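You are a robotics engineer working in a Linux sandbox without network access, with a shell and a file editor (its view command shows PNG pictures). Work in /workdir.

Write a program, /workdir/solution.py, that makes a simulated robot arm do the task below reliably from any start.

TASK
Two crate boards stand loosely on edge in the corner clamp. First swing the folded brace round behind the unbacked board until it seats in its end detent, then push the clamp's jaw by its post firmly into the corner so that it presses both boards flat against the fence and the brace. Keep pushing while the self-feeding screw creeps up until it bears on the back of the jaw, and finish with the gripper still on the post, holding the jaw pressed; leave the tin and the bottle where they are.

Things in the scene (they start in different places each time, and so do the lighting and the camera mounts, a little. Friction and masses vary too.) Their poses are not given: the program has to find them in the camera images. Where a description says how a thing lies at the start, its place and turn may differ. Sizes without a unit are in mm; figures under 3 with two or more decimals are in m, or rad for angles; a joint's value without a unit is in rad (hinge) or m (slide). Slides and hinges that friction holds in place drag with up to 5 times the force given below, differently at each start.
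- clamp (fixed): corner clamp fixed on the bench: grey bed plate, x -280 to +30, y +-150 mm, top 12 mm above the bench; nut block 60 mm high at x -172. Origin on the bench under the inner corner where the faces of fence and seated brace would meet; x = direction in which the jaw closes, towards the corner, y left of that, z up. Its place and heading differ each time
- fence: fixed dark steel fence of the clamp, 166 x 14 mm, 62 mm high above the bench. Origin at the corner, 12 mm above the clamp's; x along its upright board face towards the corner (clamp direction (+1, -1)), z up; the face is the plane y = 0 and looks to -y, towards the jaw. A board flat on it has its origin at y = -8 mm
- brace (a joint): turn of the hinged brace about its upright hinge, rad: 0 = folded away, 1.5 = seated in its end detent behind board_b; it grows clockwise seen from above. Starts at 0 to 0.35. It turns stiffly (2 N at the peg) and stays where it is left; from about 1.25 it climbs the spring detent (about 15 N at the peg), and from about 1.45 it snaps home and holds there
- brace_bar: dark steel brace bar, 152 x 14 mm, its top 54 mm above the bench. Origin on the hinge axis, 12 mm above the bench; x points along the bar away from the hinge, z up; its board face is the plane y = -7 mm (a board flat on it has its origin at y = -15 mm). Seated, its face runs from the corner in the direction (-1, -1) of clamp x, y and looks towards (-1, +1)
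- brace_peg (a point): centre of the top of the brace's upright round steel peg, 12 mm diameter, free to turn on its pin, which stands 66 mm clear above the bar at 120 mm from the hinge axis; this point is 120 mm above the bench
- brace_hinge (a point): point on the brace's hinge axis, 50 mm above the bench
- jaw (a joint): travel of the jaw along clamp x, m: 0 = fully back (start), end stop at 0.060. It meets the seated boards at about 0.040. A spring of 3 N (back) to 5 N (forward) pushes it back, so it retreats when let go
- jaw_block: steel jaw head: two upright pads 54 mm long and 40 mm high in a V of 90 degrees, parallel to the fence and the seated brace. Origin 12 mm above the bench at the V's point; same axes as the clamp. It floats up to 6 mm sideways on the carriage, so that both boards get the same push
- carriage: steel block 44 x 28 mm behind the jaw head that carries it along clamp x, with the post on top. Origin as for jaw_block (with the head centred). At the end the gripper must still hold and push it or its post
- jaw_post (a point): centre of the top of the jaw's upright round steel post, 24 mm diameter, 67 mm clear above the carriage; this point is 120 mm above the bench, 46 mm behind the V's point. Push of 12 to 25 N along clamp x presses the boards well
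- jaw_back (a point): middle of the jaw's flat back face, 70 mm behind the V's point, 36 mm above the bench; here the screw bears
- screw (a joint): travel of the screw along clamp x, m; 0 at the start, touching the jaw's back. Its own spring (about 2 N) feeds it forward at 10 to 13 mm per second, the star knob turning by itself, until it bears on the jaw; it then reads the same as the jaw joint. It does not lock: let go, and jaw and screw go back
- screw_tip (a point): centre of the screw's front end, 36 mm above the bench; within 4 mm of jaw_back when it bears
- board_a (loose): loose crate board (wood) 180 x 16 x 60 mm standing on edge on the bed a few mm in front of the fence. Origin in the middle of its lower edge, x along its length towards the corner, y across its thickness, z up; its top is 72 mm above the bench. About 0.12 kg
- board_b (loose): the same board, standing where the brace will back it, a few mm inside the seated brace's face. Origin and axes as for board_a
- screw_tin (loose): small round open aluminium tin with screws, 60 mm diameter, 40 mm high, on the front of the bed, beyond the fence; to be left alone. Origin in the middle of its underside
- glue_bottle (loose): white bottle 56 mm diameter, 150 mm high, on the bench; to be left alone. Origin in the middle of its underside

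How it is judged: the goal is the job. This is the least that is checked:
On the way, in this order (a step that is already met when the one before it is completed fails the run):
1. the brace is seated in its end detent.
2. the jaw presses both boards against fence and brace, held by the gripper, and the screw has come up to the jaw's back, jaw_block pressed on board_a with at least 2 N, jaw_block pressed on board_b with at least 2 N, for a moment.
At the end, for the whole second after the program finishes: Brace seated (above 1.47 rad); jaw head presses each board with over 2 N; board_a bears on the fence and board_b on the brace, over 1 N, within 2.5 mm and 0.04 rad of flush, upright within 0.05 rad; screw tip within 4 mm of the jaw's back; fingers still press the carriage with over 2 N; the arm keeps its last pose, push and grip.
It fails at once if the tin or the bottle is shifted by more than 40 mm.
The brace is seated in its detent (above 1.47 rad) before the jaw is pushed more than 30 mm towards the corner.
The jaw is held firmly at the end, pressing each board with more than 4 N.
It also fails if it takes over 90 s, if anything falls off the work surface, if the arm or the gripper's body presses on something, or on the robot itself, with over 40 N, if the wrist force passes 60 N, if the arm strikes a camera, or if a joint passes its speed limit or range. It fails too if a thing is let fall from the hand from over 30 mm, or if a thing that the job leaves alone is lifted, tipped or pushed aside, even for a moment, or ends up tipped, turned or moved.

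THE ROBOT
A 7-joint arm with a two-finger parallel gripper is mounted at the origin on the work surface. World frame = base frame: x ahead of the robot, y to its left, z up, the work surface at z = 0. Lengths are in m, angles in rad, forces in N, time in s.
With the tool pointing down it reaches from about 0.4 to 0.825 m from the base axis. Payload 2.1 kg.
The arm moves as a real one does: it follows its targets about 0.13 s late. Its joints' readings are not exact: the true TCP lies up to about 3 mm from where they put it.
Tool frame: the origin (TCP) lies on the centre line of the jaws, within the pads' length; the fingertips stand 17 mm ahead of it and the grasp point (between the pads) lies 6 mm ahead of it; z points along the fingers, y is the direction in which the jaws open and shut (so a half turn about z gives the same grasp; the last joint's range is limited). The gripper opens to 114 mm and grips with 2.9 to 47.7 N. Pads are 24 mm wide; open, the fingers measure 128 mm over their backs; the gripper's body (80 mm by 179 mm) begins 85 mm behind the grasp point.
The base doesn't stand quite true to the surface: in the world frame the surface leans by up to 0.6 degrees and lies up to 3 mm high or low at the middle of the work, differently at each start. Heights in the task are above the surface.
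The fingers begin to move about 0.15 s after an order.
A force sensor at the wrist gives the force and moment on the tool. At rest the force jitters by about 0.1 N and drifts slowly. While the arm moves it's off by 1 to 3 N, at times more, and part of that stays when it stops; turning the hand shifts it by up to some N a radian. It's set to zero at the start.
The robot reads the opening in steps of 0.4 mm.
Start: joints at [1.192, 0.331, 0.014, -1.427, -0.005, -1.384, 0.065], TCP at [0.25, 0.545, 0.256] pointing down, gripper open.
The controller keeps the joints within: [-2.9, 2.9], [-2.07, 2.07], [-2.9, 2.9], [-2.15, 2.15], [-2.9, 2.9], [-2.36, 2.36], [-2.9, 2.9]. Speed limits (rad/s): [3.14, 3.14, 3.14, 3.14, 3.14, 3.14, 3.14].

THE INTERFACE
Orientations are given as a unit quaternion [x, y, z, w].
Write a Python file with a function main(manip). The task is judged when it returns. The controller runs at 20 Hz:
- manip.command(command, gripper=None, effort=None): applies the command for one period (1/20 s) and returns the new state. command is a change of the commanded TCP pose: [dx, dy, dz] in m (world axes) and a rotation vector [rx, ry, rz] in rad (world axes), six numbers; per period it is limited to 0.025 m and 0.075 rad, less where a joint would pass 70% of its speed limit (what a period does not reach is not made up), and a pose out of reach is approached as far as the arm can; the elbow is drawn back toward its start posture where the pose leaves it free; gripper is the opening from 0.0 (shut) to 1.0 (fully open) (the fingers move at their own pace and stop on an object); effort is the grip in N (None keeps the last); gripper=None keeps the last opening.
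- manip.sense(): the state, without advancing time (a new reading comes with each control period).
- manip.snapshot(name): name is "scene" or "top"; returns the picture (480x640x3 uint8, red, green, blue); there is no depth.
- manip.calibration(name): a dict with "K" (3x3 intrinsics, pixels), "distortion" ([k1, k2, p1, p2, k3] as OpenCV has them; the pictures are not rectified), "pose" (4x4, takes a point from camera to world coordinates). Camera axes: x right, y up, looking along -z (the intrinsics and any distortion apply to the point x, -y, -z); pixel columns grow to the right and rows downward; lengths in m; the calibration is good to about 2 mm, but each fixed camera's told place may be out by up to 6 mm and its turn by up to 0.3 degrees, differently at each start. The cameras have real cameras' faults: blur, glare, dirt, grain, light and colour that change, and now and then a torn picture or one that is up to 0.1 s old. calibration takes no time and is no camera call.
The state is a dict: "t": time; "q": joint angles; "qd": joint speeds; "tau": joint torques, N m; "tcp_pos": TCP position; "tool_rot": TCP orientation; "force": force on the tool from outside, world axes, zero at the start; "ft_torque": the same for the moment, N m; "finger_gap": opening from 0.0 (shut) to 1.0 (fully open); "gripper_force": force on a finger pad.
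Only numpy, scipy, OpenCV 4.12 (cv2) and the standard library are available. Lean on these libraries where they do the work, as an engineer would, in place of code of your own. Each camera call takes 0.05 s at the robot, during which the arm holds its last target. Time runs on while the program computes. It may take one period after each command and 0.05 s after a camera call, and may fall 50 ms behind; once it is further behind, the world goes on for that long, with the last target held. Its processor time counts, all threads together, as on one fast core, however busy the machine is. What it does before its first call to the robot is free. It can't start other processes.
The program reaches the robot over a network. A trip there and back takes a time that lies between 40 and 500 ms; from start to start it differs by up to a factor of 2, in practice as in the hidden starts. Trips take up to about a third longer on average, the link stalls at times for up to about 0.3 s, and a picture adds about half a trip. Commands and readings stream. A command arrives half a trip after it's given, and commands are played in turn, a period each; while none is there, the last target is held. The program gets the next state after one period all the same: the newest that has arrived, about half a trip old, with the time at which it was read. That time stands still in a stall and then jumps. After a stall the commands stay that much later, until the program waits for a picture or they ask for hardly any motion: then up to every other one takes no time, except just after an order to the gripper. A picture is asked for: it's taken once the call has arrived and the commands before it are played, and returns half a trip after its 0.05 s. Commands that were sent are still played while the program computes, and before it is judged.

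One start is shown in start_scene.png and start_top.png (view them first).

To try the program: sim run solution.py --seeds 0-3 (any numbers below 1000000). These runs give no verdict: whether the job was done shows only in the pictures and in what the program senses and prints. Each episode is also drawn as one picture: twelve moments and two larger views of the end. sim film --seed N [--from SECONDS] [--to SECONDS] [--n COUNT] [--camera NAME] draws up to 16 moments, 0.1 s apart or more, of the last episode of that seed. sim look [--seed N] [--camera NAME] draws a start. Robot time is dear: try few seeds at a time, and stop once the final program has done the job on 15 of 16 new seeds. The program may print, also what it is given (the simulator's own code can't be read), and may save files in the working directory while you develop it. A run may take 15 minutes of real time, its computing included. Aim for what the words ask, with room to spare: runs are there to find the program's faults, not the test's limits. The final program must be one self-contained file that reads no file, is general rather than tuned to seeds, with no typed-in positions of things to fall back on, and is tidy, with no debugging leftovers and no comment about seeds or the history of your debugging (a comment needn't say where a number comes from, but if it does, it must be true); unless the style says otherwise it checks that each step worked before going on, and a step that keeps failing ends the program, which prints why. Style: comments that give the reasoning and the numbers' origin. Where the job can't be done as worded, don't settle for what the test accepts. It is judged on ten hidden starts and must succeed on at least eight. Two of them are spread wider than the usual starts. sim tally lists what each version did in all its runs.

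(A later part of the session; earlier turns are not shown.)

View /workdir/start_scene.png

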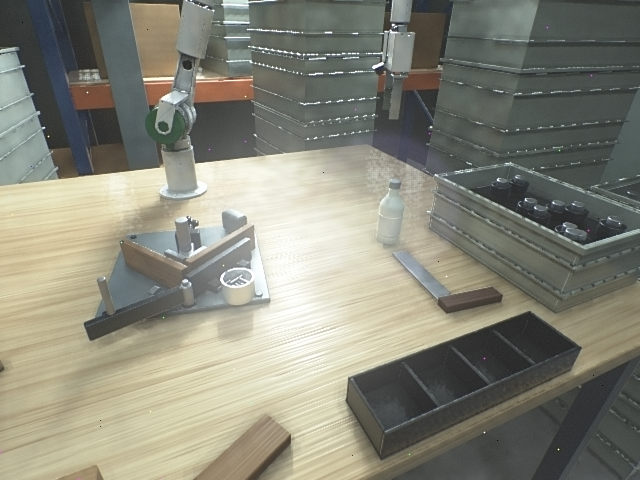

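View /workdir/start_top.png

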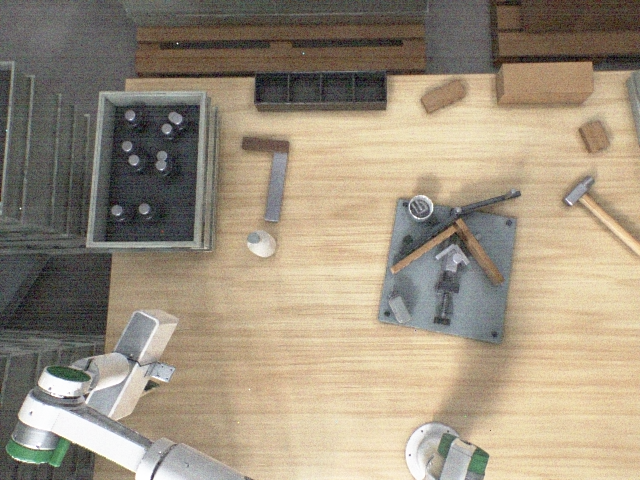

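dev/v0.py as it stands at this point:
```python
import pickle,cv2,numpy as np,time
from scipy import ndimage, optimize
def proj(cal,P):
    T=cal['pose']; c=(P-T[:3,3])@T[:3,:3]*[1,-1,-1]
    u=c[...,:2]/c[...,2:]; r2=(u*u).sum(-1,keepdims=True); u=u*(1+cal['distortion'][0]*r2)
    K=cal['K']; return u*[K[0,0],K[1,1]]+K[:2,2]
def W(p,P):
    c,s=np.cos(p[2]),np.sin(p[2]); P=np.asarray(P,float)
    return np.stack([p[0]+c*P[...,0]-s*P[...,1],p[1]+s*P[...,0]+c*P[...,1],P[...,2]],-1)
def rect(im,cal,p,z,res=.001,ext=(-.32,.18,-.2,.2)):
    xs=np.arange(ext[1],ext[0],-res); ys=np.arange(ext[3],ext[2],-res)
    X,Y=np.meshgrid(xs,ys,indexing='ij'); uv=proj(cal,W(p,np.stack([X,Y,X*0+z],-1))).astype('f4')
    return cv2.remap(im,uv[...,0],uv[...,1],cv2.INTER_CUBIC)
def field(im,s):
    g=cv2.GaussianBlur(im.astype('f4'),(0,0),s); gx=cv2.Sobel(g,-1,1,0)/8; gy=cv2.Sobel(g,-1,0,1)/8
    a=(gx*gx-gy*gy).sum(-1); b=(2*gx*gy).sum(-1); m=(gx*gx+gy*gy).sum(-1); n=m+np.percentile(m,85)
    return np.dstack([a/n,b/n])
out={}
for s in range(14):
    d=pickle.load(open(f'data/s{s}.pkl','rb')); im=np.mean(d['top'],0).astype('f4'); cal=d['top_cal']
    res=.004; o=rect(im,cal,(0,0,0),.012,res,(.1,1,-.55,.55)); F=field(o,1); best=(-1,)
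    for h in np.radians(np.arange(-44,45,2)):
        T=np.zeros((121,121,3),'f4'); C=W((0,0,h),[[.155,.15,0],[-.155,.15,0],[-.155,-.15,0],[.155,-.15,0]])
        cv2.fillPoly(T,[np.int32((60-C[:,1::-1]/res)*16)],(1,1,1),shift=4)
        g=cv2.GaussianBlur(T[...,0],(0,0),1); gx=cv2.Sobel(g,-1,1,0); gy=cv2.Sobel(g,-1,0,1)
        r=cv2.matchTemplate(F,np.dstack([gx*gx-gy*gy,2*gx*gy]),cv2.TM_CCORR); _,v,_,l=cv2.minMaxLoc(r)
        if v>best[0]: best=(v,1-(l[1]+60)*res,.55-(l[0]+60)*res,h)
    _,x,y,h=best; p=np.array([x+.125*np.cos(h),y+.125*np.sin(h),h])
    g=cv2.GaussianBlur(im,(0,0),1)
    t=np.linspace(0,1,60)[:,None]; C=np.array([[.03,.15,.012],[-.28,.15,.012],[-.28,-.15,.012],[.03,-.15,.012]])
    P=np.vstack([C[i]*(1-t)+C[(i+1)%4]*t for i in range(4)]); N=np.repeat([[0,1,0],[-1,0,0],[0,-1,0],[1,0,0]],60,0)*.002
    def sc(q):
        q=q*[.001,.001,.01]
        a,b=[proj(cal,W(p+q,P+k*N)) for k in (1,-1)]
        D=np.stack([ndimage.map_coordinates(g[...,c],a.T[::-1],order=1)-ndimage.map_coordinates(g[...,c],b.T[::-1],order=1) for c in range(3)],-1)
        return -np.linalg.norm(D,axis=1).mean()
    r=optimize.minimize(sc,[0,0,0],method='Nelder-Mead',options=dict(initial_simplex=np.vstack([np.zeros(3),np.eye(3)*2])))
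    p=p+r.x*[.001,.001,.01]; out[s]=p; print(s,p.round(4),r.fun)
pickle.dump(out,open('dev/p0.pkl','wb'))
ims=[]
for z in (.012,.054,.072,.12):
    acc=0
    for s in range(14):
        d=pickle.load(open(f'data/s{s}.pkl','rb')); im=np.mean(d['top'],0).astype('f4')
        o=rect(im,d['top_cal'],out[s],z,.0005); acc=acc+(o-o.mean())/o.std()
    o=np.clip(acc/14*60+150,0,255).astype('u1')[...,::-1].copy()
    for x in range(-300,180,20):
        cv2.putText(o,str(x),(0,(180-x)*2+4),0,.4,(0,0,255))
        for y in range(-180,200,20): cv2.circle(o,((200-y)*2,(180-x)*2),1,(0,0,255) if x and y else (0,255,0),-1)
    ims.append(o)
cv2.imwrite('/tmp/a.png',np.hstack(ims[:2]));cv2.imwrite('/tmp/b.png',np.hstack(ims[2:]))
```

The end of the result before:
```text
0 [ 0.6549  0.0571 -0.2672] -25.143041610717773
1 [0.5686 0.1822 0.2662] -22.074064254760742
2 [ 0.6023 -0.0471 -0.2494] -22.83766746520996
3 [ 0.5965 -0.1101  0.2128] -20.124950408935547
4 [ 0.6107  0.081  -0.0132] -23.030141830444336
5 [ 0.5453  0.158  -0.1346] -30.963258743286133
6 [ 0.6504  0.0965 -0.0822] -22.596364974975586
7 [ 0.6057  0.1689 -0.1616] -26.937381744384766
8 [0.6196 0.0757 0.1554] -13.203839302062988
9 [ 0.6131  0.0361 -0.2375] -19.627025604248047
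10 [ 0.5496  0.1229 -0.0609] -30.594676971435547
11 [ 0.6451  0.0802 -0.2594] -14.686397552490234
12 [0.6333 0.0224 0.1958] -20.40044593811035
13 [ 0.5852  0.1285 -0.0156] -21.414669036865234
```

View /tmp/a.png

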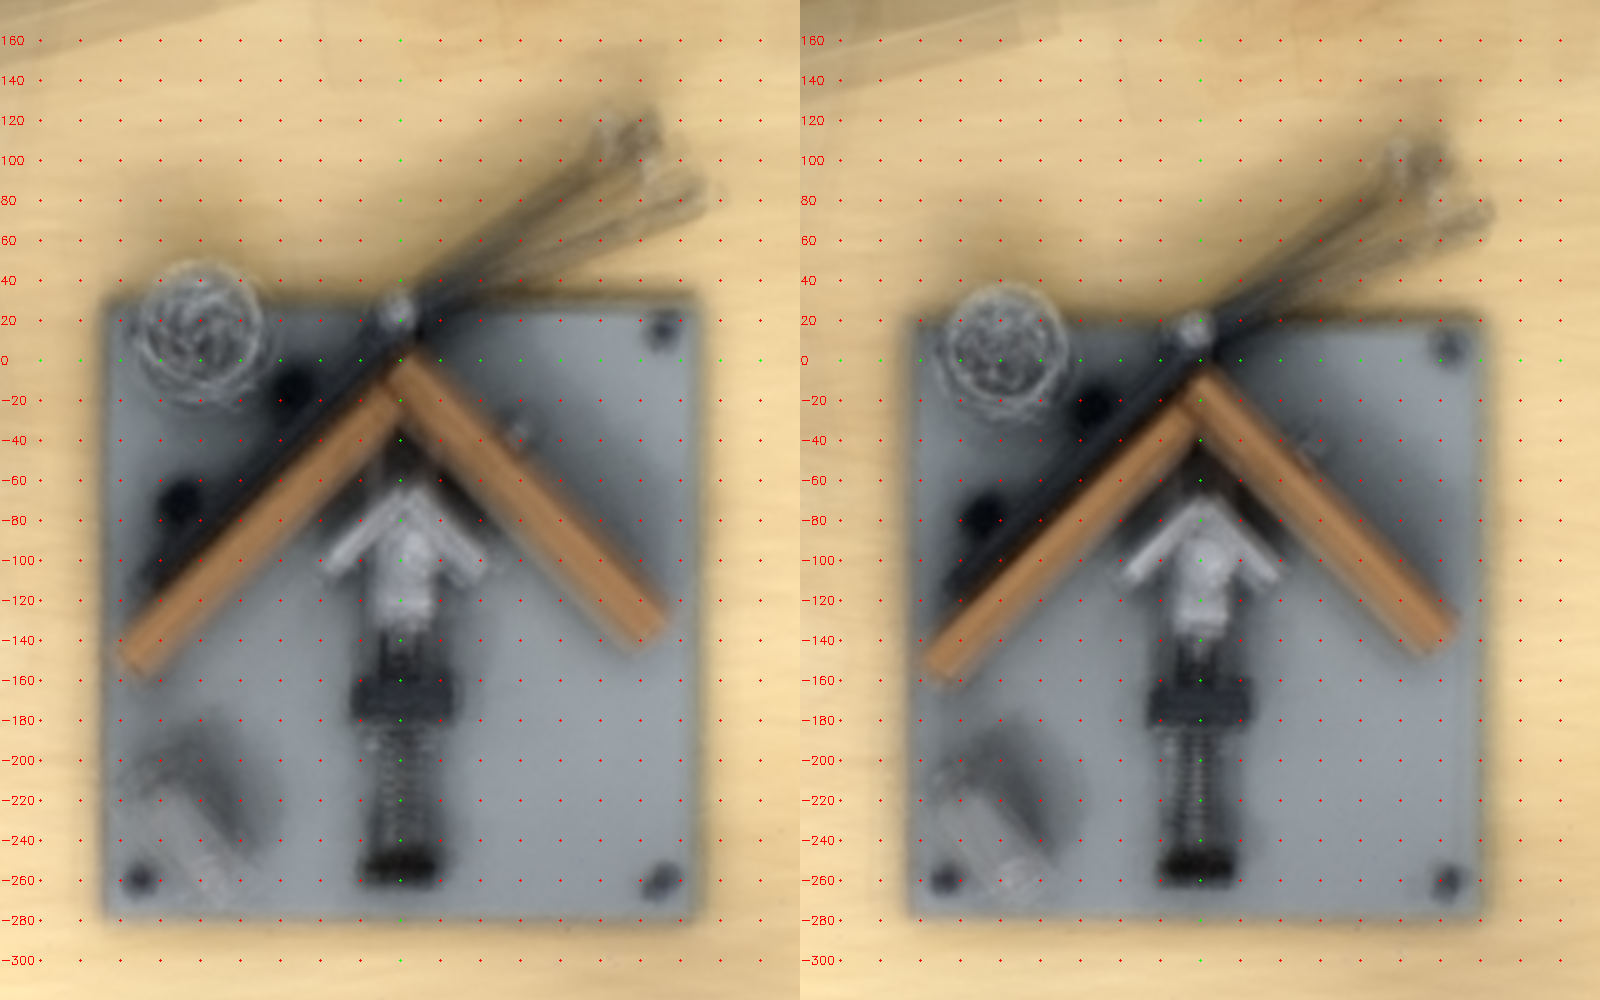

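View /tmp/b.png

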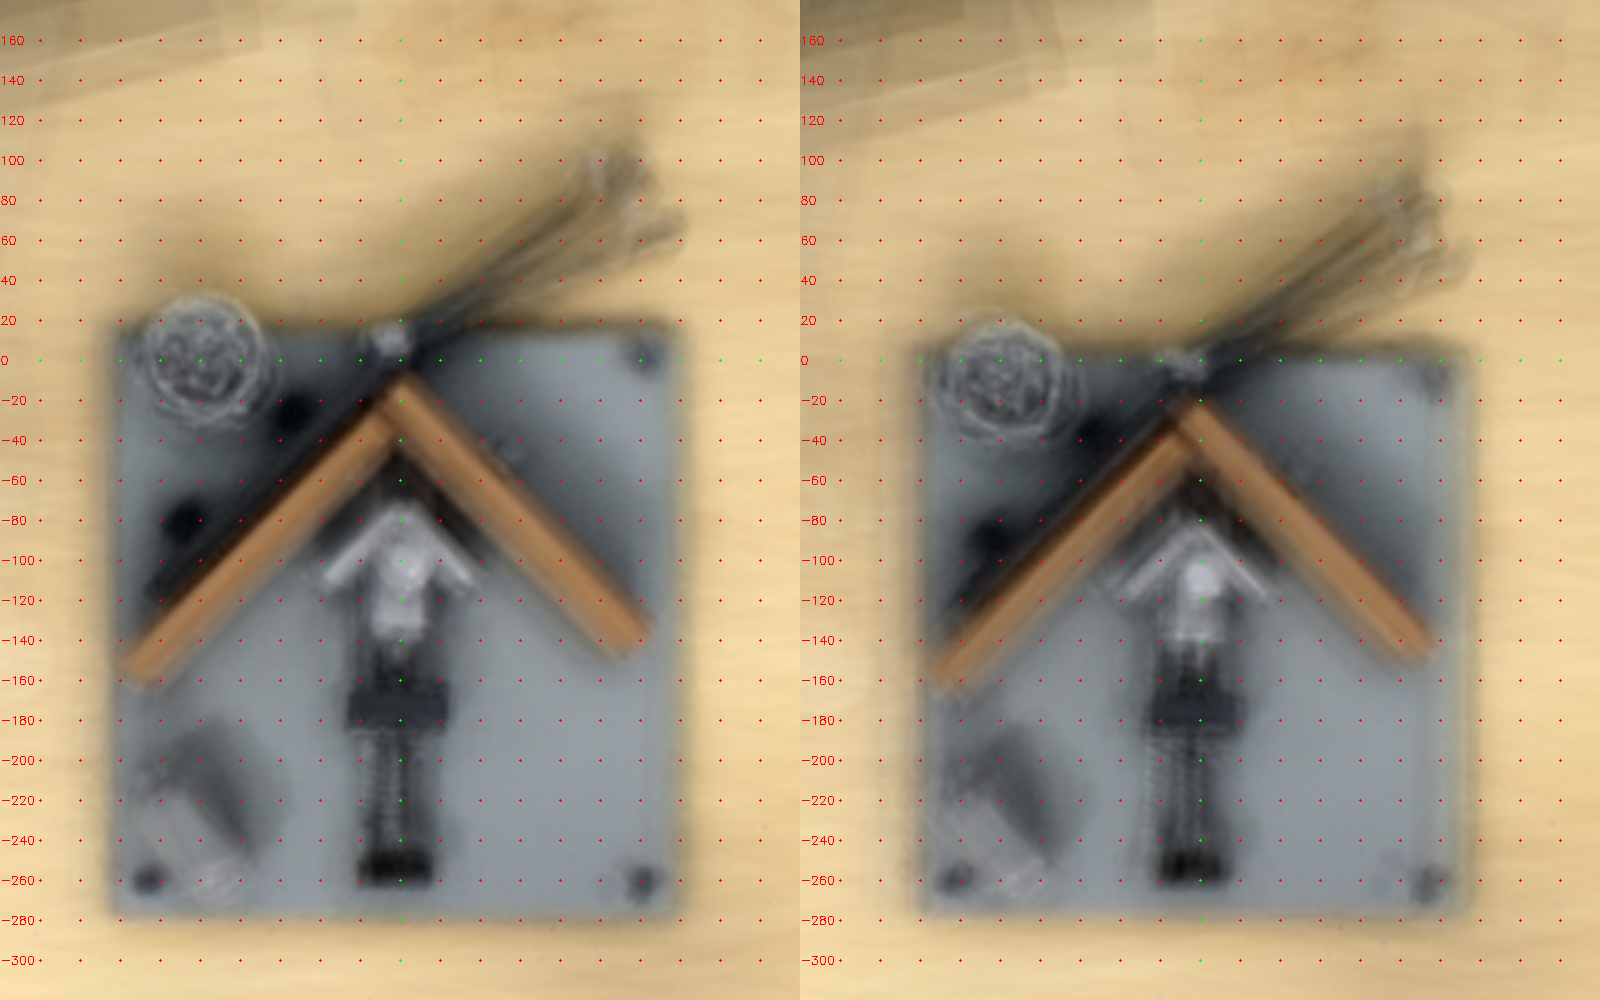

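```bash
cd /workdir; cat > dev/vis.py <<'E'
import cv2
import numpy as np
from scipy import ndimage, optimize

cv2.setNumThreads(1)

class StepFailed(Exception):
    """A step did not work; the message says why."""

UP = np.array([0.0, 0.0, 1.0])
BED_TOP = 0.012
BED_MIDDLE = np.array([-0.125, 0.0, 0.0])
HINGE = np.array([0.0134, 0.0035, 0.0])
SEATED = 1.5
PEG_ARM = 0.120
PEG_RADIUS = 0.006
POST = np.array([-0.1086, 0.0, 0.0])
POST_RADIUS = 0.012

def heading(angle):
    return np.array([np.cos(angle), np.sin(angle), 0.0])

def place(pose, points):
    x, y, turn = pose
    return np.asarray(points) @ np.array([heading(turn), heading(turn + np.pi / 2), UP]) + [x, y, 0.0]

def bar_heading(brace):
    return -0.75 * np.pi + SEATED - brace

def box(turn, x, y, z, origin=(0, 0)):
    return (*origin[:2], turn), np.array([x, y, z]).T / 1000.0

A, B = -np.pi / 4, -0.75 * np.pi
FIXED = [box(0, (-280, 30), (-150, 150), (0, 12)),
         box(0, (-184, -160), (-25, 25), (12, 60)),
         box(A, (-166, 0), (0, 14), (12, 62))]
BOARDS = [box(A, (-203, -23), (-19, -3), (12, 72)),
          box(B, (3, 183), (-19, -3), (12, 72))]

def brace_solids(brace):
    return [box(bar_heading(brace), (10, 162), (-7, 7), (14, 54), HINGE)]

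def box_edges(solid):
    pose, (low, high) = solid
    corners = np.array([[low[0], low[1]], [high[0], low[1]], [high[0], high[1]], [low[0], high[1]]])
    top, foot = (place(pose, np.c_[corners, np.full(4, z)]) for z in (high[2], low[2]))
    return [*zip(top, np.roll(top, 1, 0)), *zip(foot, np.roll(foot, 1, 0)), *zip(foot, top)]

def pin_edges(centre, radius, low, high, eye):
    side = np.cross(UP, centre - eye)
    side *= radius / np.linalg.norm(side)
    rim = [centre + radius * heading(a) + high * UP for a in np.linspace(0, 2 * np.pi, 9)]
    return [(centre + s + low * UP, centre + s + high * UP) for s in (side, -side)] + list(zip(rim, rim[1:]))

def visible_points(edges, solids, eye):
    points, along = [], []
    for a, b in edges:
        length = np.linalg.norm(b - a)
        count = max(1, round(length / 0.004))
        points.append(a + np.outer((np.arange(count) + 0.5) / count, b - a))
        along.append(np.tile((b - a) / length, (count, 1)))
    points, along = np.vstack(points), np.vstack(along)
    seen = np.ones(len(points), bool)
    for pose, (low, high) in solids:
        p, e = unplace(pose, points), unplace(pose, eye)
        cuts = np.sort([(low + 1e-4 - p) / (e - p), (high - 1e-4 - p) / (e - p)], axis=0)
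        seen &= np.maximum(cuts[0].max(1), 0) > cuts[1].min(1)
    return points[seen], along[seen]

def unplace(pose, points):
    return place((0, 0, -pose[2]), np.asarray(points) - [pose[0], pose[1], 0.0])

def edge_field(picture, blur):
    smooth = cv2.GaussianBlur(np.float32(picture), (0, 0), blur)
    gx, gy = cv2.Sobel(smooth, -1, 1, 0), cv2.Sobel(smooth, -1, 0, 1)
    gradient = (gx + 1j * gy)
    power = (gx * gx + gy * gy).sum(-1)
    usual = np.percentile(power, 85) + 1e-6
    return (gradient ** 2).sum(-1) / ((power + usual) ** 0.75 * usual ** 0.25)

class View:
    def __init__(self, pictures, calibration):
        K, pose = np.asarray(calibration["K"]), np.asarray(calibration["pose"])
        self.picture = cv2.undistort(np.float32(np.median(pictures, axis=0)), K, np.asarray(calibration["distortion"]))
        self.eye = pose[:3, 3]
        self.matrix = K @ np.diag([1.0, -1.0, -1.0]) @ np.linalg.inv(pose)[:3]
        self.field = edge_field(self.picture, 1.0)

    def project(self, points):
        return cv2.perspectiveTransform(points[None], self.matrix)[0]

    def support(self, clamp, model):
        points, along = model
        pixels = self.project(place(clamp, points))
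        step = (self.project(place(clamp, points + 0.001 * along)) - pixels) @ [1, 1j]
        found = ndimage.map_coordinates(self.field, pixels.T[::-1], order=1)
        return -np.sum((found * np.conj(step ** 2)).real / np.abs(step))

    def model(self, clamp, brace=None, body=True, boards=False):
        eye = unplace(clamp, self.eye)
        solids, edges = FIXED + BOARDS, []
        if body:
            edges += [e for s in FIXED + BOARDS * boards for e in box_edges(s)]
            edges += pin_edges(POST, POST_RADIUS, 0.053, 0.120, eye)
        if brace is not None:
            bar = brace_solids(brace)
            solids = solids + bar
            edges += box_edges(bar[0]) + pin_edges(HINGE + PEG_ARM * heading(bar_heading(brace)), PEG_RADIUS, 0.054, 0.120, eye)
        return visible_points(edges, solids, eye)

    def fit(self, clamp, model, reach=0.0):
        steps = np.arange(-reach, reach + 1e-6, 0.002)
        clamp = max((clamp + [dx, dy, 0] for dx in steps for dy in steps), key=lambda c: self.support(c, model))
        simplex = clamp + np.vstack([np.zeros(3), np.diag([0.002, 0.002, 0.015])])
        best = optimize.minimize(lambda c: -self.support(c, model), clamp, method="Nelder-Mead",
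                                 options=dict(initial_simplex=simplex, xatol=2e-4, fatol=np.inf))
        return best.x, -best.fun

def bed_candidates(top):
    cell, half = 0.004, 60
    to_world = np.array([[cell, 0, 0.05], [0, cell, -0.65], [0, 0, BED_TOP], [0, 0, 1]])
    plan = cv2.warpPerspective(top.picture, top.matrix @ to_world, (250, 325), flags=cv2.INTER_LINEAR | cv2.WARP_INVERSE_MAP, borderMode=cv2.BORDER_REPLICATE)
    def channels(f): return np.float32(np.dstack([f.real, f.imag]))
    field = channels(edge_field(plan, 1.0))
    matches = []
    for turn in np.radians(np.arange(0, 90, 2)):
        square = np.zeros((2 * half + 1, 2 * half + 1, 3), np.uint8)
        corners = cv2.boxPoints(((half, half), (0.305 / cell,) * 2, np.degrees(turn)))
        cv2.fillConvexPoly(square, np.int32(corners * 16), (255,) * 3, cv2.LINE_AA, shift=4)
        _, score, _, at = cv2.minMaxLoc(cv2.matchTemplate(field, channels(edge_field(square, 1.0) / np.abs(edge_field(square, 1.0)).sum()), cv2.TM_CCORR))
        matches.append((score, turn, at))
    _, turn, at = max(matches)
    middle = (to_world @ [at[0] + half, at[1] + half, 1])[:3]
    turns = (turn + np.arange(4) * np.pi / 2 + np.pi) % (2 * np.pi) - np.pi
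    return [np.array([*(middle - place((0, 0, t), BED_MIDDLE))[:2], t]) for t in turns]
E
cat > dev/t1.py <<'E'
import sys,pickle,time; sys.path.insert(0,'dev')
from vis import *
np.set_printoptions(precision=4,suppress=True,linewidth=200)
tiles=[]
for s in range(14):
    d=pickle.load(open(f'data/s{s}.pkl','rb')); t0=time.process_time()
    top,sc=[View(d[n],d[n+'_cal']) for n in ('top','scene')]
    f=[top.fit(c,top.model(c,boards=True)) for c in bed_candidates(top)]
    c=max(f,key=lambda a:a[1])[0]
    angs=np.arange(-.1,1.6,.01)
    sT=np.array([top.support(c,top.model(c,b,body=False)) for b in angs]); b=angs[sT.argmax()]
    cT,vT=top.fit(c,top.model(c,b)); cS,vS=sc.fit(cT,sc.model(cT,b),.022)
    sS=np.array([sc.support(cS,sc.model(cS,b,body=False)) for b in angs]); bS=angs[sS.argmax()]
    print(s,np.array([a[1] for a in f]).round(),cT,(cS-cT)*1000,round(b,2),round(bS,2),round(vT),round(vS),round(sT.max()),round(sT[abs(angs-b)>.15].max()),round(sS.max()),round(sS[abs(angs-bS)>.15].max()),round(time.process_time()-t0,2))
    row=[]
    for v,cc,bb in((top,cT,b),(sc,cS,bS)):
        uv=v.project(place(cc,v.model(cc,bb,boards=True)[0])); m=((uv.max(0)+uv.min(0))/2).astype(int)-[110,100]
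        o=cv2.resize(np.uint8(v.picture[m[1]:m[1]+200,m[0]:m[0]+220,::-1]),None,fx=4,fy=4,interpolation=cv2.INTER_CUBIC)
        for p in (uv-m+.5)*4-.5: cv2.circle(o,tuple(np.int32(p.round())),1,(0,0,255),-1)
        row.append(o)
    tiles.append(np.hstack(row))
cv2.imwrite('/tmp/a.png',np.vstack([tiles[i] for i in (2,4)]));cv2.imwrite('/tmp/b.png',np.vstack([tiles[i] for i in (11,1)]))
E
python3 dev/t1.py
```

View /tmp/a.png

```text
0 [117.  73. 137. 251.] [ 0.6554  0.0533 -0.2779] [ -6.4872  -1.0497 -15.9128] 0.27 0.27 182 261 40 35 114 42 0.71
1 [225. 108.  74. 121.] [0.5686 0.1845 0.2745] [ 12.1707  -6.3578 -10.8459] 0.07 0.07 171 202 60 28 38 19 0.71
2 [122.  96. 118. 197.] [ 0.6023 -0.048  -0.255 ] [-0.6158  2.6613 15.2605] 0.16 0.17 173 342 44 21 86 36 0.7
3 [198. 116.  85. 101.] [ 0.5989 -0.1128  0.1959] [ 6.8791  4.2958 18.7428] 0.3 0.32 165 259 34 23 58 34 0.72
4 [198.  83.  72.  96.] [ 0.603   0.0806 -0.018 ] [-7.4586  2.4069 -2.7086] 0.05 0.06 154 283 41 15 88 26 0.71
5 [129.  91. 164. 248.] [ 0.5391  0.1605 -0.1339] [ 5.135  -1.7909  9.7674] -0.03 -0.03 182 242 48 19 38 20 0.72
6 [119.  57. 126. 262.] [ 0.6474  0.0926 -0.0698] [-0.1306 -1.3404 -7.8097] 0.3 0.31 177 200 41 33 65 29 0.69
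7 [142. 105. 154. 255.] [ 0.6049  0.1659 -0.1597] [ -0.1976   3.8967 -17.2771] 0.07 0.08 204 213 45 22 53 19 0.69
8 [194. 133.  89. 127.] [0.6181 0.0766 0.1539] [10.3896  2.4938 -0.4313] 0.25 0.26 155 237 34 25 61 30 0.71
9 [ 97.  81.  93. 100.] [ 0.9377 -0.4131 -0.0699] [-6.7512 26.5053 53.2072] 0.64 -0.1 108 4 12 5 0 0 0.67
Traceback (most recent call last):
  File "/workdir/dev/t1.py", line 18, in <module>
    o=cv2.resize(np.uint8(v.picture[m[1]:m[1]+200,m[0]:m[0]+220,::-1]),None,fx=4,fy=4,interpolation=cv2.INTER_CUBIC)
cv2.error: OpenCV(4.12.0) /io/opencv/modules/imgproc/src/resize.cpp:4208: error: (-215:Assertion failed) !ssize.empty() in function 'resize'
```

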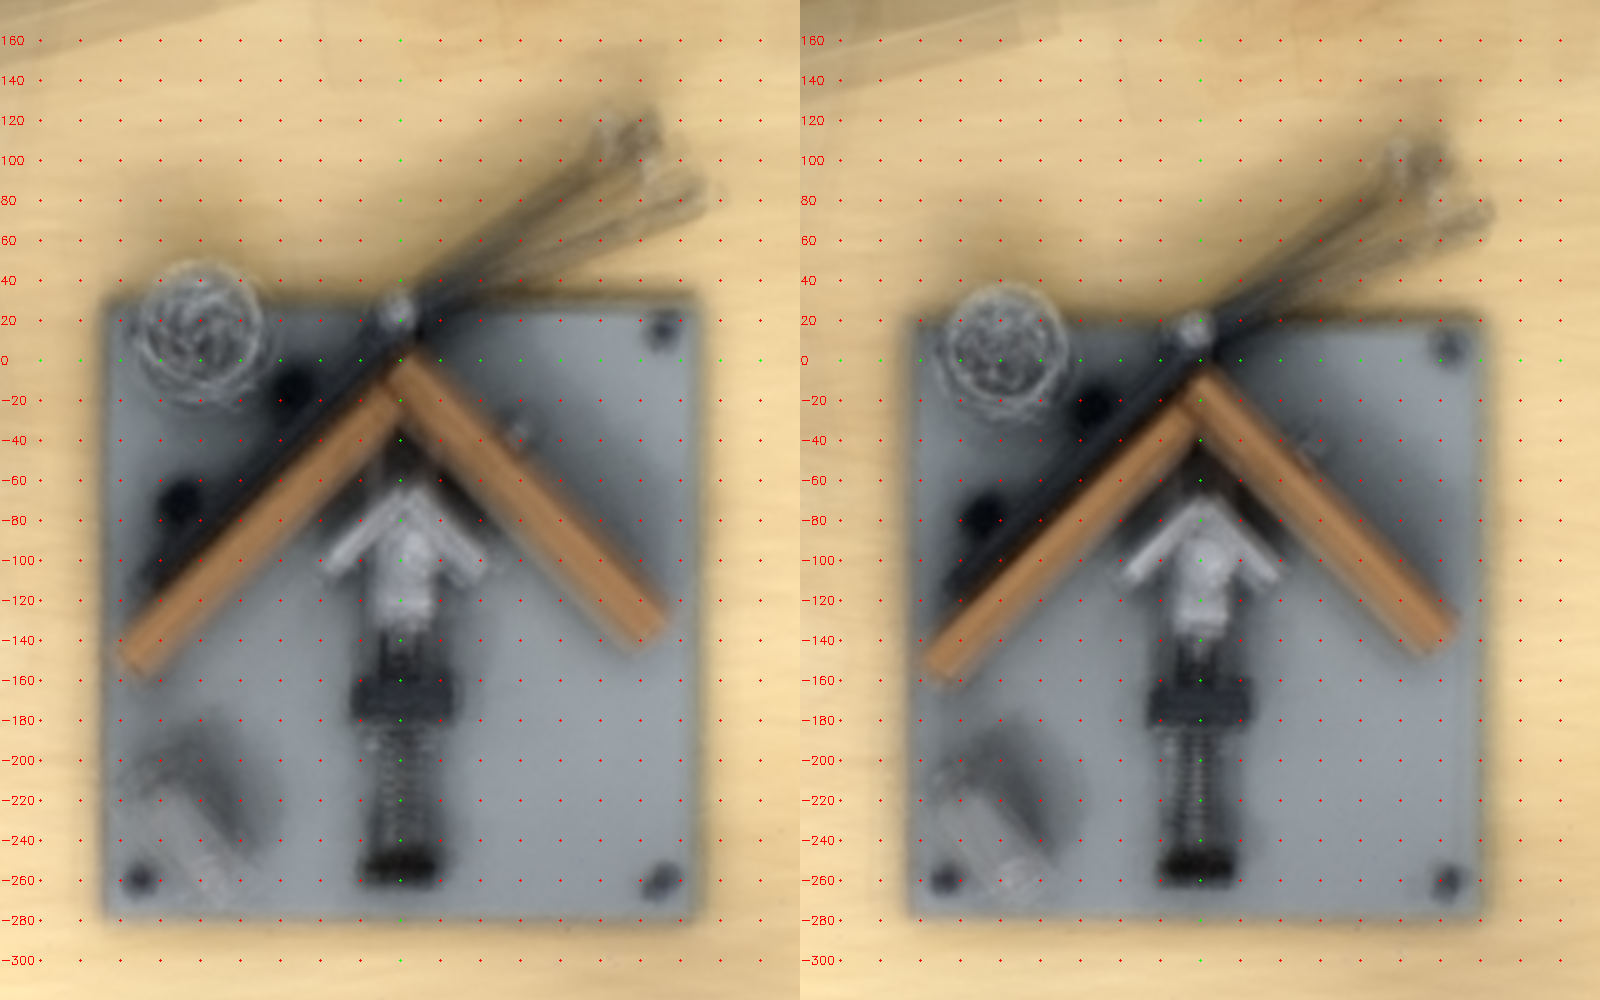

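```bash
cd /workdir; python3 - <<'E'
s=open('dev/vis.py').read()
s=s.replace("""    usual = np.percentile(power, 85) + 1e-6
    return (gradient ** 2).sum(-1) / ((power + usual) ** 0.75 * usual ** 0.25)""","""    usual = cv2.GaussianBlur(np.sqrt(power), (0, 0), 8) ** 2 + 1.0
    return (gradient ** 2).sum(-1) / (power + 2 * usual)""")
s=s.replace("channels(edge_field(square, 1.0) / np.abs(edge_field(square, 1.0)).sum())","channels(edge_field(square, 1.0))")
open('dev/vis.py','w').write(s)
E
python3 dev/t1.py
```

View /tmp/a.png

```text
0 [ 78.  49.  86. 137.] [ 0.6557  0.0542 -0.2769] [ -6.6717  -1.7622 -16.7787] 0.27 0.28 103 128 18 14 44 18 0.72
1 [126.  67.  50.  79.] [0.5686 0.1845 0.2744] [ 12.0655  -6.2081 -11.6581] 0.07 0.07 96 105 26 12 19 10 0.71
2 [ 91.  64.  85. 137.] [ 0.6021 -0.0478 -0.2542] [-0.3263  1.698  11.0858] 0.16 0.17 114 157 22 11 46 21 0.7
3 [123.  76.  62.  75.] [ 0.5987 -0.1123  0.1977] [ 7.2269  3.7448 17.0387] 0.3 0.31 105 130 18 12 39 22 0.71
4 [ 68.  46.  66. 117.] [ 0.6029  0.0805 -0.0182] [-7.359   2.3474 -2.4973] 0.05 0.06 91 109 20 9 31 11 0.68
5 [ 76.  54.  88. 131.] [ 0.539   0.1606 -0.135 ] [ 5.3404 -2.3529 10.1721] -0.03 -0.03 97 102 20 9 19 9 0.69
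6 [ 75.  53.  81. 146.] [ 0.6473  0.0926 -0.0697] [-0.0798 -1.3799 -8.0672] 0.3 0.31 106 109 19 15 33 15 0.68
7 [ 90.  74. 101. 151.] [ 0.605  0.166 -0.161] [ -0.4359   4.1271 -16.3124] 0.07 0.08 122 112 22 13 26 11 0.68
8 [121.  91.  58.  83.] [0.6185 0.0771 0.1573] [10.4098  2.1606 -2.39  ] 0.26 0.26 98 126 16 12 28 15 0.68
9 [ 71.  50.  71. 123.] [ 0.6068  0.0355 -0.2585] [-6.8322 -0.9099  9.5466] 0.29 0.3 85 153 21 13 43 19 0.68
10 [ 73.  57.  82. 132.] [ 0.544   0.1223 -0.0707] [2.8866 1.3353 9.987 ] 0.1 0.1 99 104 19 11 28 10 0.68
11 [ 71.  57.  78. 117.] [ 0.6413  0.0792 -0.287 ] [ 8.2067 -6.5761 11.3655] 0.04 0.04 96 138 23 10 33 11 0.72
12 [149.  92.  70.  91.] [0.629  0.0256 0.1655] [ 8.7851 -5.1839 -8.3923] 0.28 0.28 118 106 25 12 33 18 0.71
13 [111.  69.  48.  71.] [ 0.5853  0.1283 -0.0154] [-7.0982 -4.7707  3.1733] 0.04 0.03 94 121 23 9 26 12 0.71
```

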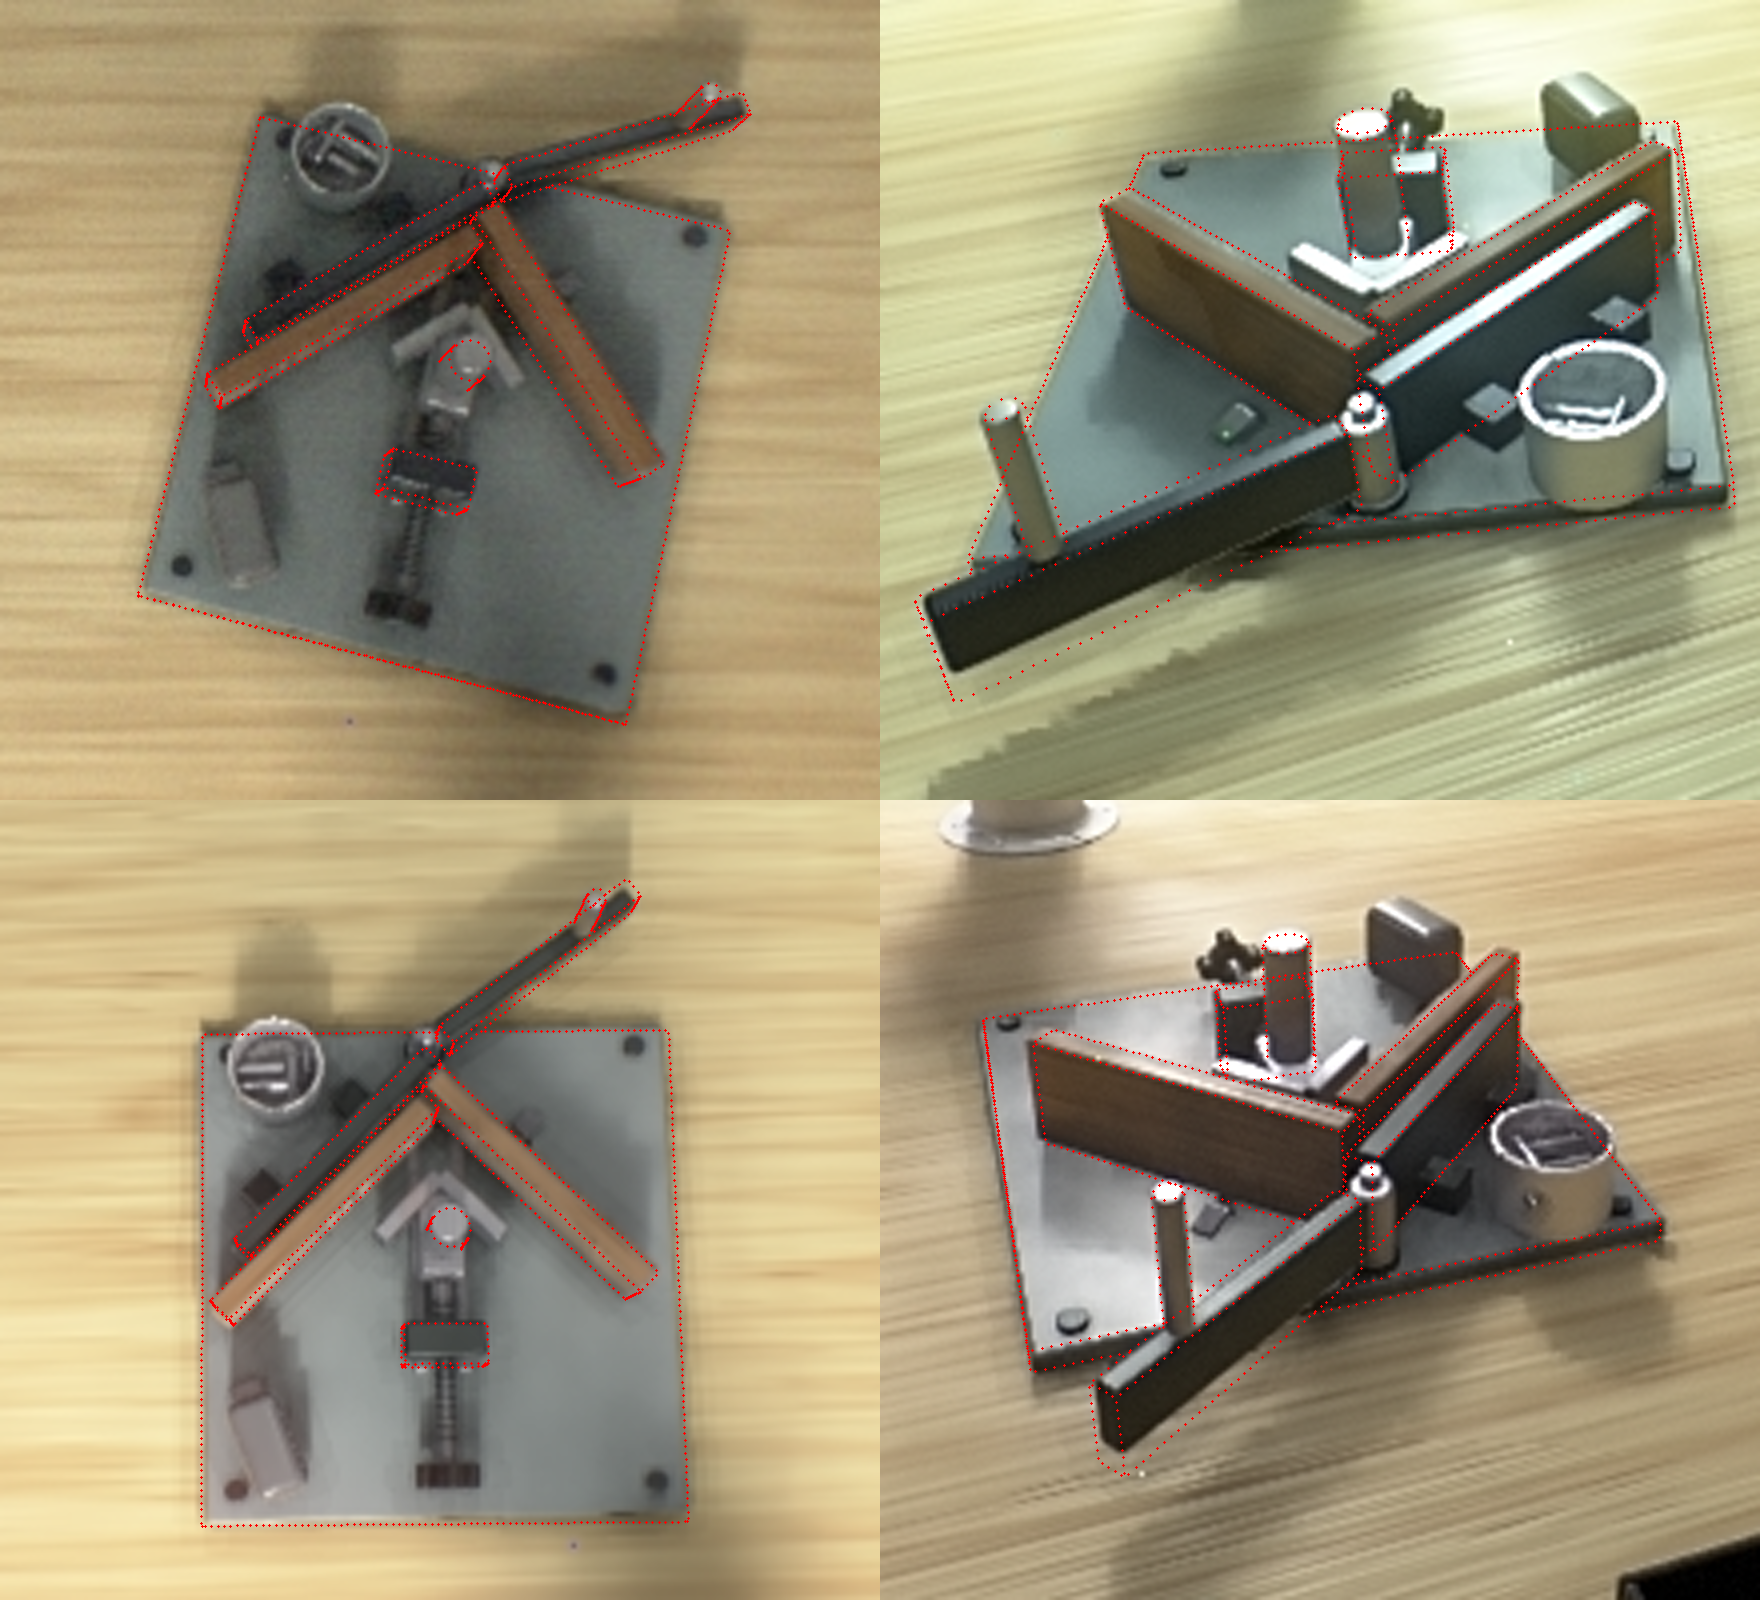

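```bash
cd /workdir; cat > dev/t2.py <<'E'
import sys,pickle,time; sys.path.insert(0,'dev')
import vis
from vis import *
np.set_printoptions(precision=4,suppress=True,linewidth=200)
P=dict(hs=12,hn=7,b0=10,b1=158,bz=22,f0=-168,f1=-2,n0=-184,n1=-160,nw=25,post=-108.6,a1=-23,ay=-3,bb0=3,by=-3)
def setp(P):
    vis.HINGE=(P['hn']*heading(-np.pi/4)+P['hs']*heading(np.pi/4))/1000
    vis.POST=np.array([P['post']/1000,0,0])
    vis.FIXED=[box(0,(-280,30),(-150,150),(0,12)),box(0,(P['n0'],P['n1']),(-P['nw'],P['nw']),(12,60)),box(A,(P['f0'],P['f1']),(0,14),(12,62))]
    vis.BOARDS=[box(A,(P['a1']-180,P['a1']),(P['ay']-16,P['ay']),(12,72)),box(B,(P['bb0'],P['bb0']+180),(P['by']-16,P['by']),(12,72))]
    vis.brace_solids=lambda b:[box(bar_heading(b),(P['b0'],P['b1']),(-7,7),(P['bz'],54),vis.HINGE)]
setp(P); V=[]
for s in range(14):
    d=pickle.load(open(f'data/s{s}.pkl','rb'))
    top,sc=[View(d[n],d[n+'_cal']) for n in ('top','scene')]
    c=max([top.fit(c,top.model(c,boards=True)) for c in bed_candidates(top)],key=lambda a:a[1])[0]
    angs=np.arange(-.1,.5,.01); b=max(angs,key=lambda b:top.support(c,top.model(c,b,body=False)))
    cS,_=sc.fit(c,sc.model(c,b,boards=True),.022)
    V+=[[top,np.r_[c,b,0]],[sc,np.r_[cS,b,0]]]
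def sup(v,q):
    p,a=v.model(q[:3],q[3],boards=True); return v.support(q[:3],(p+[0,0,q[4]],a))
for it in range(3):
    for e in V:
        v,q=e; r=optimize.minimize(lambda q:-sup(v,q)+(q[4]/.004)**2,q,method='Nelder-Mead',options=dict(initial_simplex=q+np.vstack([np.zeros(5),np.diag([.002,.002,.015,.02,.002])]),xatol=2e-4,fatol=np.inf)); e[1]=r.x
    for k in P:
        ds=np.arange(-5,5.1,1); sc_=[]
        for dd in ds: setp({**P,k:P[k]+dd}); sc_.append(sum(sup(v,q) for v,q in V[1::2])+(sum(sup(v,q) for v,q in V[::2])))
        sc_=np.array(sc_); P[k]+=ds[sc_.argmax()]
        if it==2: print(k,P[k],(sc_-sc_.max()).round())
        setp(P)
    print({k:float(v) for k,v in P.items()})
for a,b in zip(V[::2],V[1::2]): print(a[1],(b[1]-a[1])*1000)
E
time python3 dev/t2.py
```

```text
{'hs': 12.0, 'hn': 7.0, 'b0': 8.0, 'b1': 159.0, 'bz': 24.0, 'f0': -169.0, 'f1': -3.0, 'n0': -179.0, 'n1': -160.0, 'nw': 26.0, 'post': -106.6, 'a1': -24.0, 'ay': -6.0, 'bb0': 3.0, 'by': -3.0}
{'hs': 12.0, 'hn': 8.0, 'b0': 9.0, 'b1': 159.0, 'bz': 24.0, 'f0': -169.0, 'f1': -3.0, 'n0': -179.0, 'n1': -160.0, 'nw': 26.0, 'post': -107.6, 'a1': -25.0, 'ay': -7.0, 'bb0': 3.0, 'by': -3.0}
hs 12.0 [-620. -481. -328. -181.  -62.    0.  -15. -110. -256. -425. -585.]
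hn 8.0 [-290. -221. -145.  -73.  -17.    0.  -26.  -87. -163. -232. -295.]
b0 9.0 [-19. -21. -23. -12.  -5.   0. -20. -22. -25. -31. -49.]
b1 159.0 [-122.  -96.  -66.  -42.  -25.    0.   -6.  -28.  -58.  -71.  -82.]
bz 24.0 [-136. -112.  -74.  -40.  -15.    0.   -5.   -7.  -21.  -55.  -88.]
f0 -169.0 [-29. -30. -22. -12.  -5.   0.  -7.  -6.  -7. -21. -25.]
f1 -3.0 [-20. -18.  -7.  -8.  -8.   0.  -4.  -9. -11. -16. -10.]
n0 -179.0 [-22. -11. -13.  -7.  -4.   0. -11. -12. -14. -20. -40.]
n1 -160.0 [-28. -13. -10.  -9.  -9.   0.  -5. -13. -22. -22. -33.]
nw 26.0 [-104.  -66.  -33.  -13.   -3.    0.  -12.  -38.  -70.  -96. -117.]
post -107.6 [-37. -25. -13.  -5.  -0.   0.  -4. -13. -24. -36. -49.]
a1 -25.0 [-33. -22. -12.  -4.  -0.   0.  -3.  -8. -14. -15. -21.]
ay -7.0 [-344. -262. -184.  -96.  -33.    0.  -28.  -89. -153. -250. -347.]
bb0 4.0 [-103.  -81.  -52.  -30.  -12.   -2.    0.   -6.  -17.  -34.  -58.]
by -3.0 [-313. -221. -135.  -64.  -16.    0.  -26.  -97. -204. -329. -446.]
{'hs': 12.0, 'hn': 8.0, 'b0': 9.0, 'b1': 159.0, 'bz': 24.0, 'f0': -169.0, 'f1': -3.0, 'n0': -179.0, 'n1': -160.0, 'nw': 26.0, 'post': -107.6, 'a1': -25.0, 'ay': -7.0, 'bb0': 4.0, 'by': -3.0}
[ 0.6559  0.0537 -0.2809  0.283   0.0023] [ -2.4491  -1.6789  -8.6368 -10.7481   1.3389]
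[0.5674 0.1889 0.2614 0.0912 0.0018] [10.1133 -7.973  10.1667  3.0333 -4.5104]
[ 0.6022 -0.0475 -0.2558  0.1714  0.0055] [-0.4404  0.8913 13.1634  6.332  -5.8012]
[ 0.5973 -0.1135  0.2192  0.3163  0.0021] [ 3.8747  6.6545  1.994  31.3314 -6.2366]
[ 0.6031  0.0817 -0.0161  0.0728  0.002 ] [-3.9165  2.6321  7.9125 17.8906  0.7613]
[ 0.539   0.1611 -0.1335 -0.0159  0.003 ] [ 7.7742 -2.0267 14.6379 14.0195 -0.4942]
[ 0.6491  0.092  -0.0828  0.3127  0.0026] [-0.0381 -0.4652  9.541  15.1342 -0.7204]
[ 0.6047  0.1654 -0.1634  0.0779  0.0056] [ 2.3261  4.8365  1.5353 25.002  -4.2786]
[0.6162 0.0773 0.1642 0.2714 0.005 ] [ 6.9388  4.3783 -1.469  13.3422 -9.3738]
[ 0.6081  0.0363 -0.2527  0.3119 -0.0006] [-7.3316 -1.5798  4.864   0.3511  0.6144]
[ 0.5428  0.1231 -0.0621  0.1109  0.0018] [  5.5066   0.5084  -1.1407 -13.3955  -0.489 ]
[ 0.6419  0.0795 -0.2846  0.0476 -0.0036] [ 4.4808 -5.517  11.2445  3.8838  0.2892]
[0.6304 0.0262 0.1582 0.2897 0.0012] [ 0.1332 -3.6969  7.8763 27.8525 -7.1877]
[ 0.5852  0.1276 -0.0144  0.0387 -0.0008] [-10.0821  -4.1483  -2.6715  -7.8538  -1.571 ]

real	1m39.284s
user	1m39.683s
sys	0m0.140s
```

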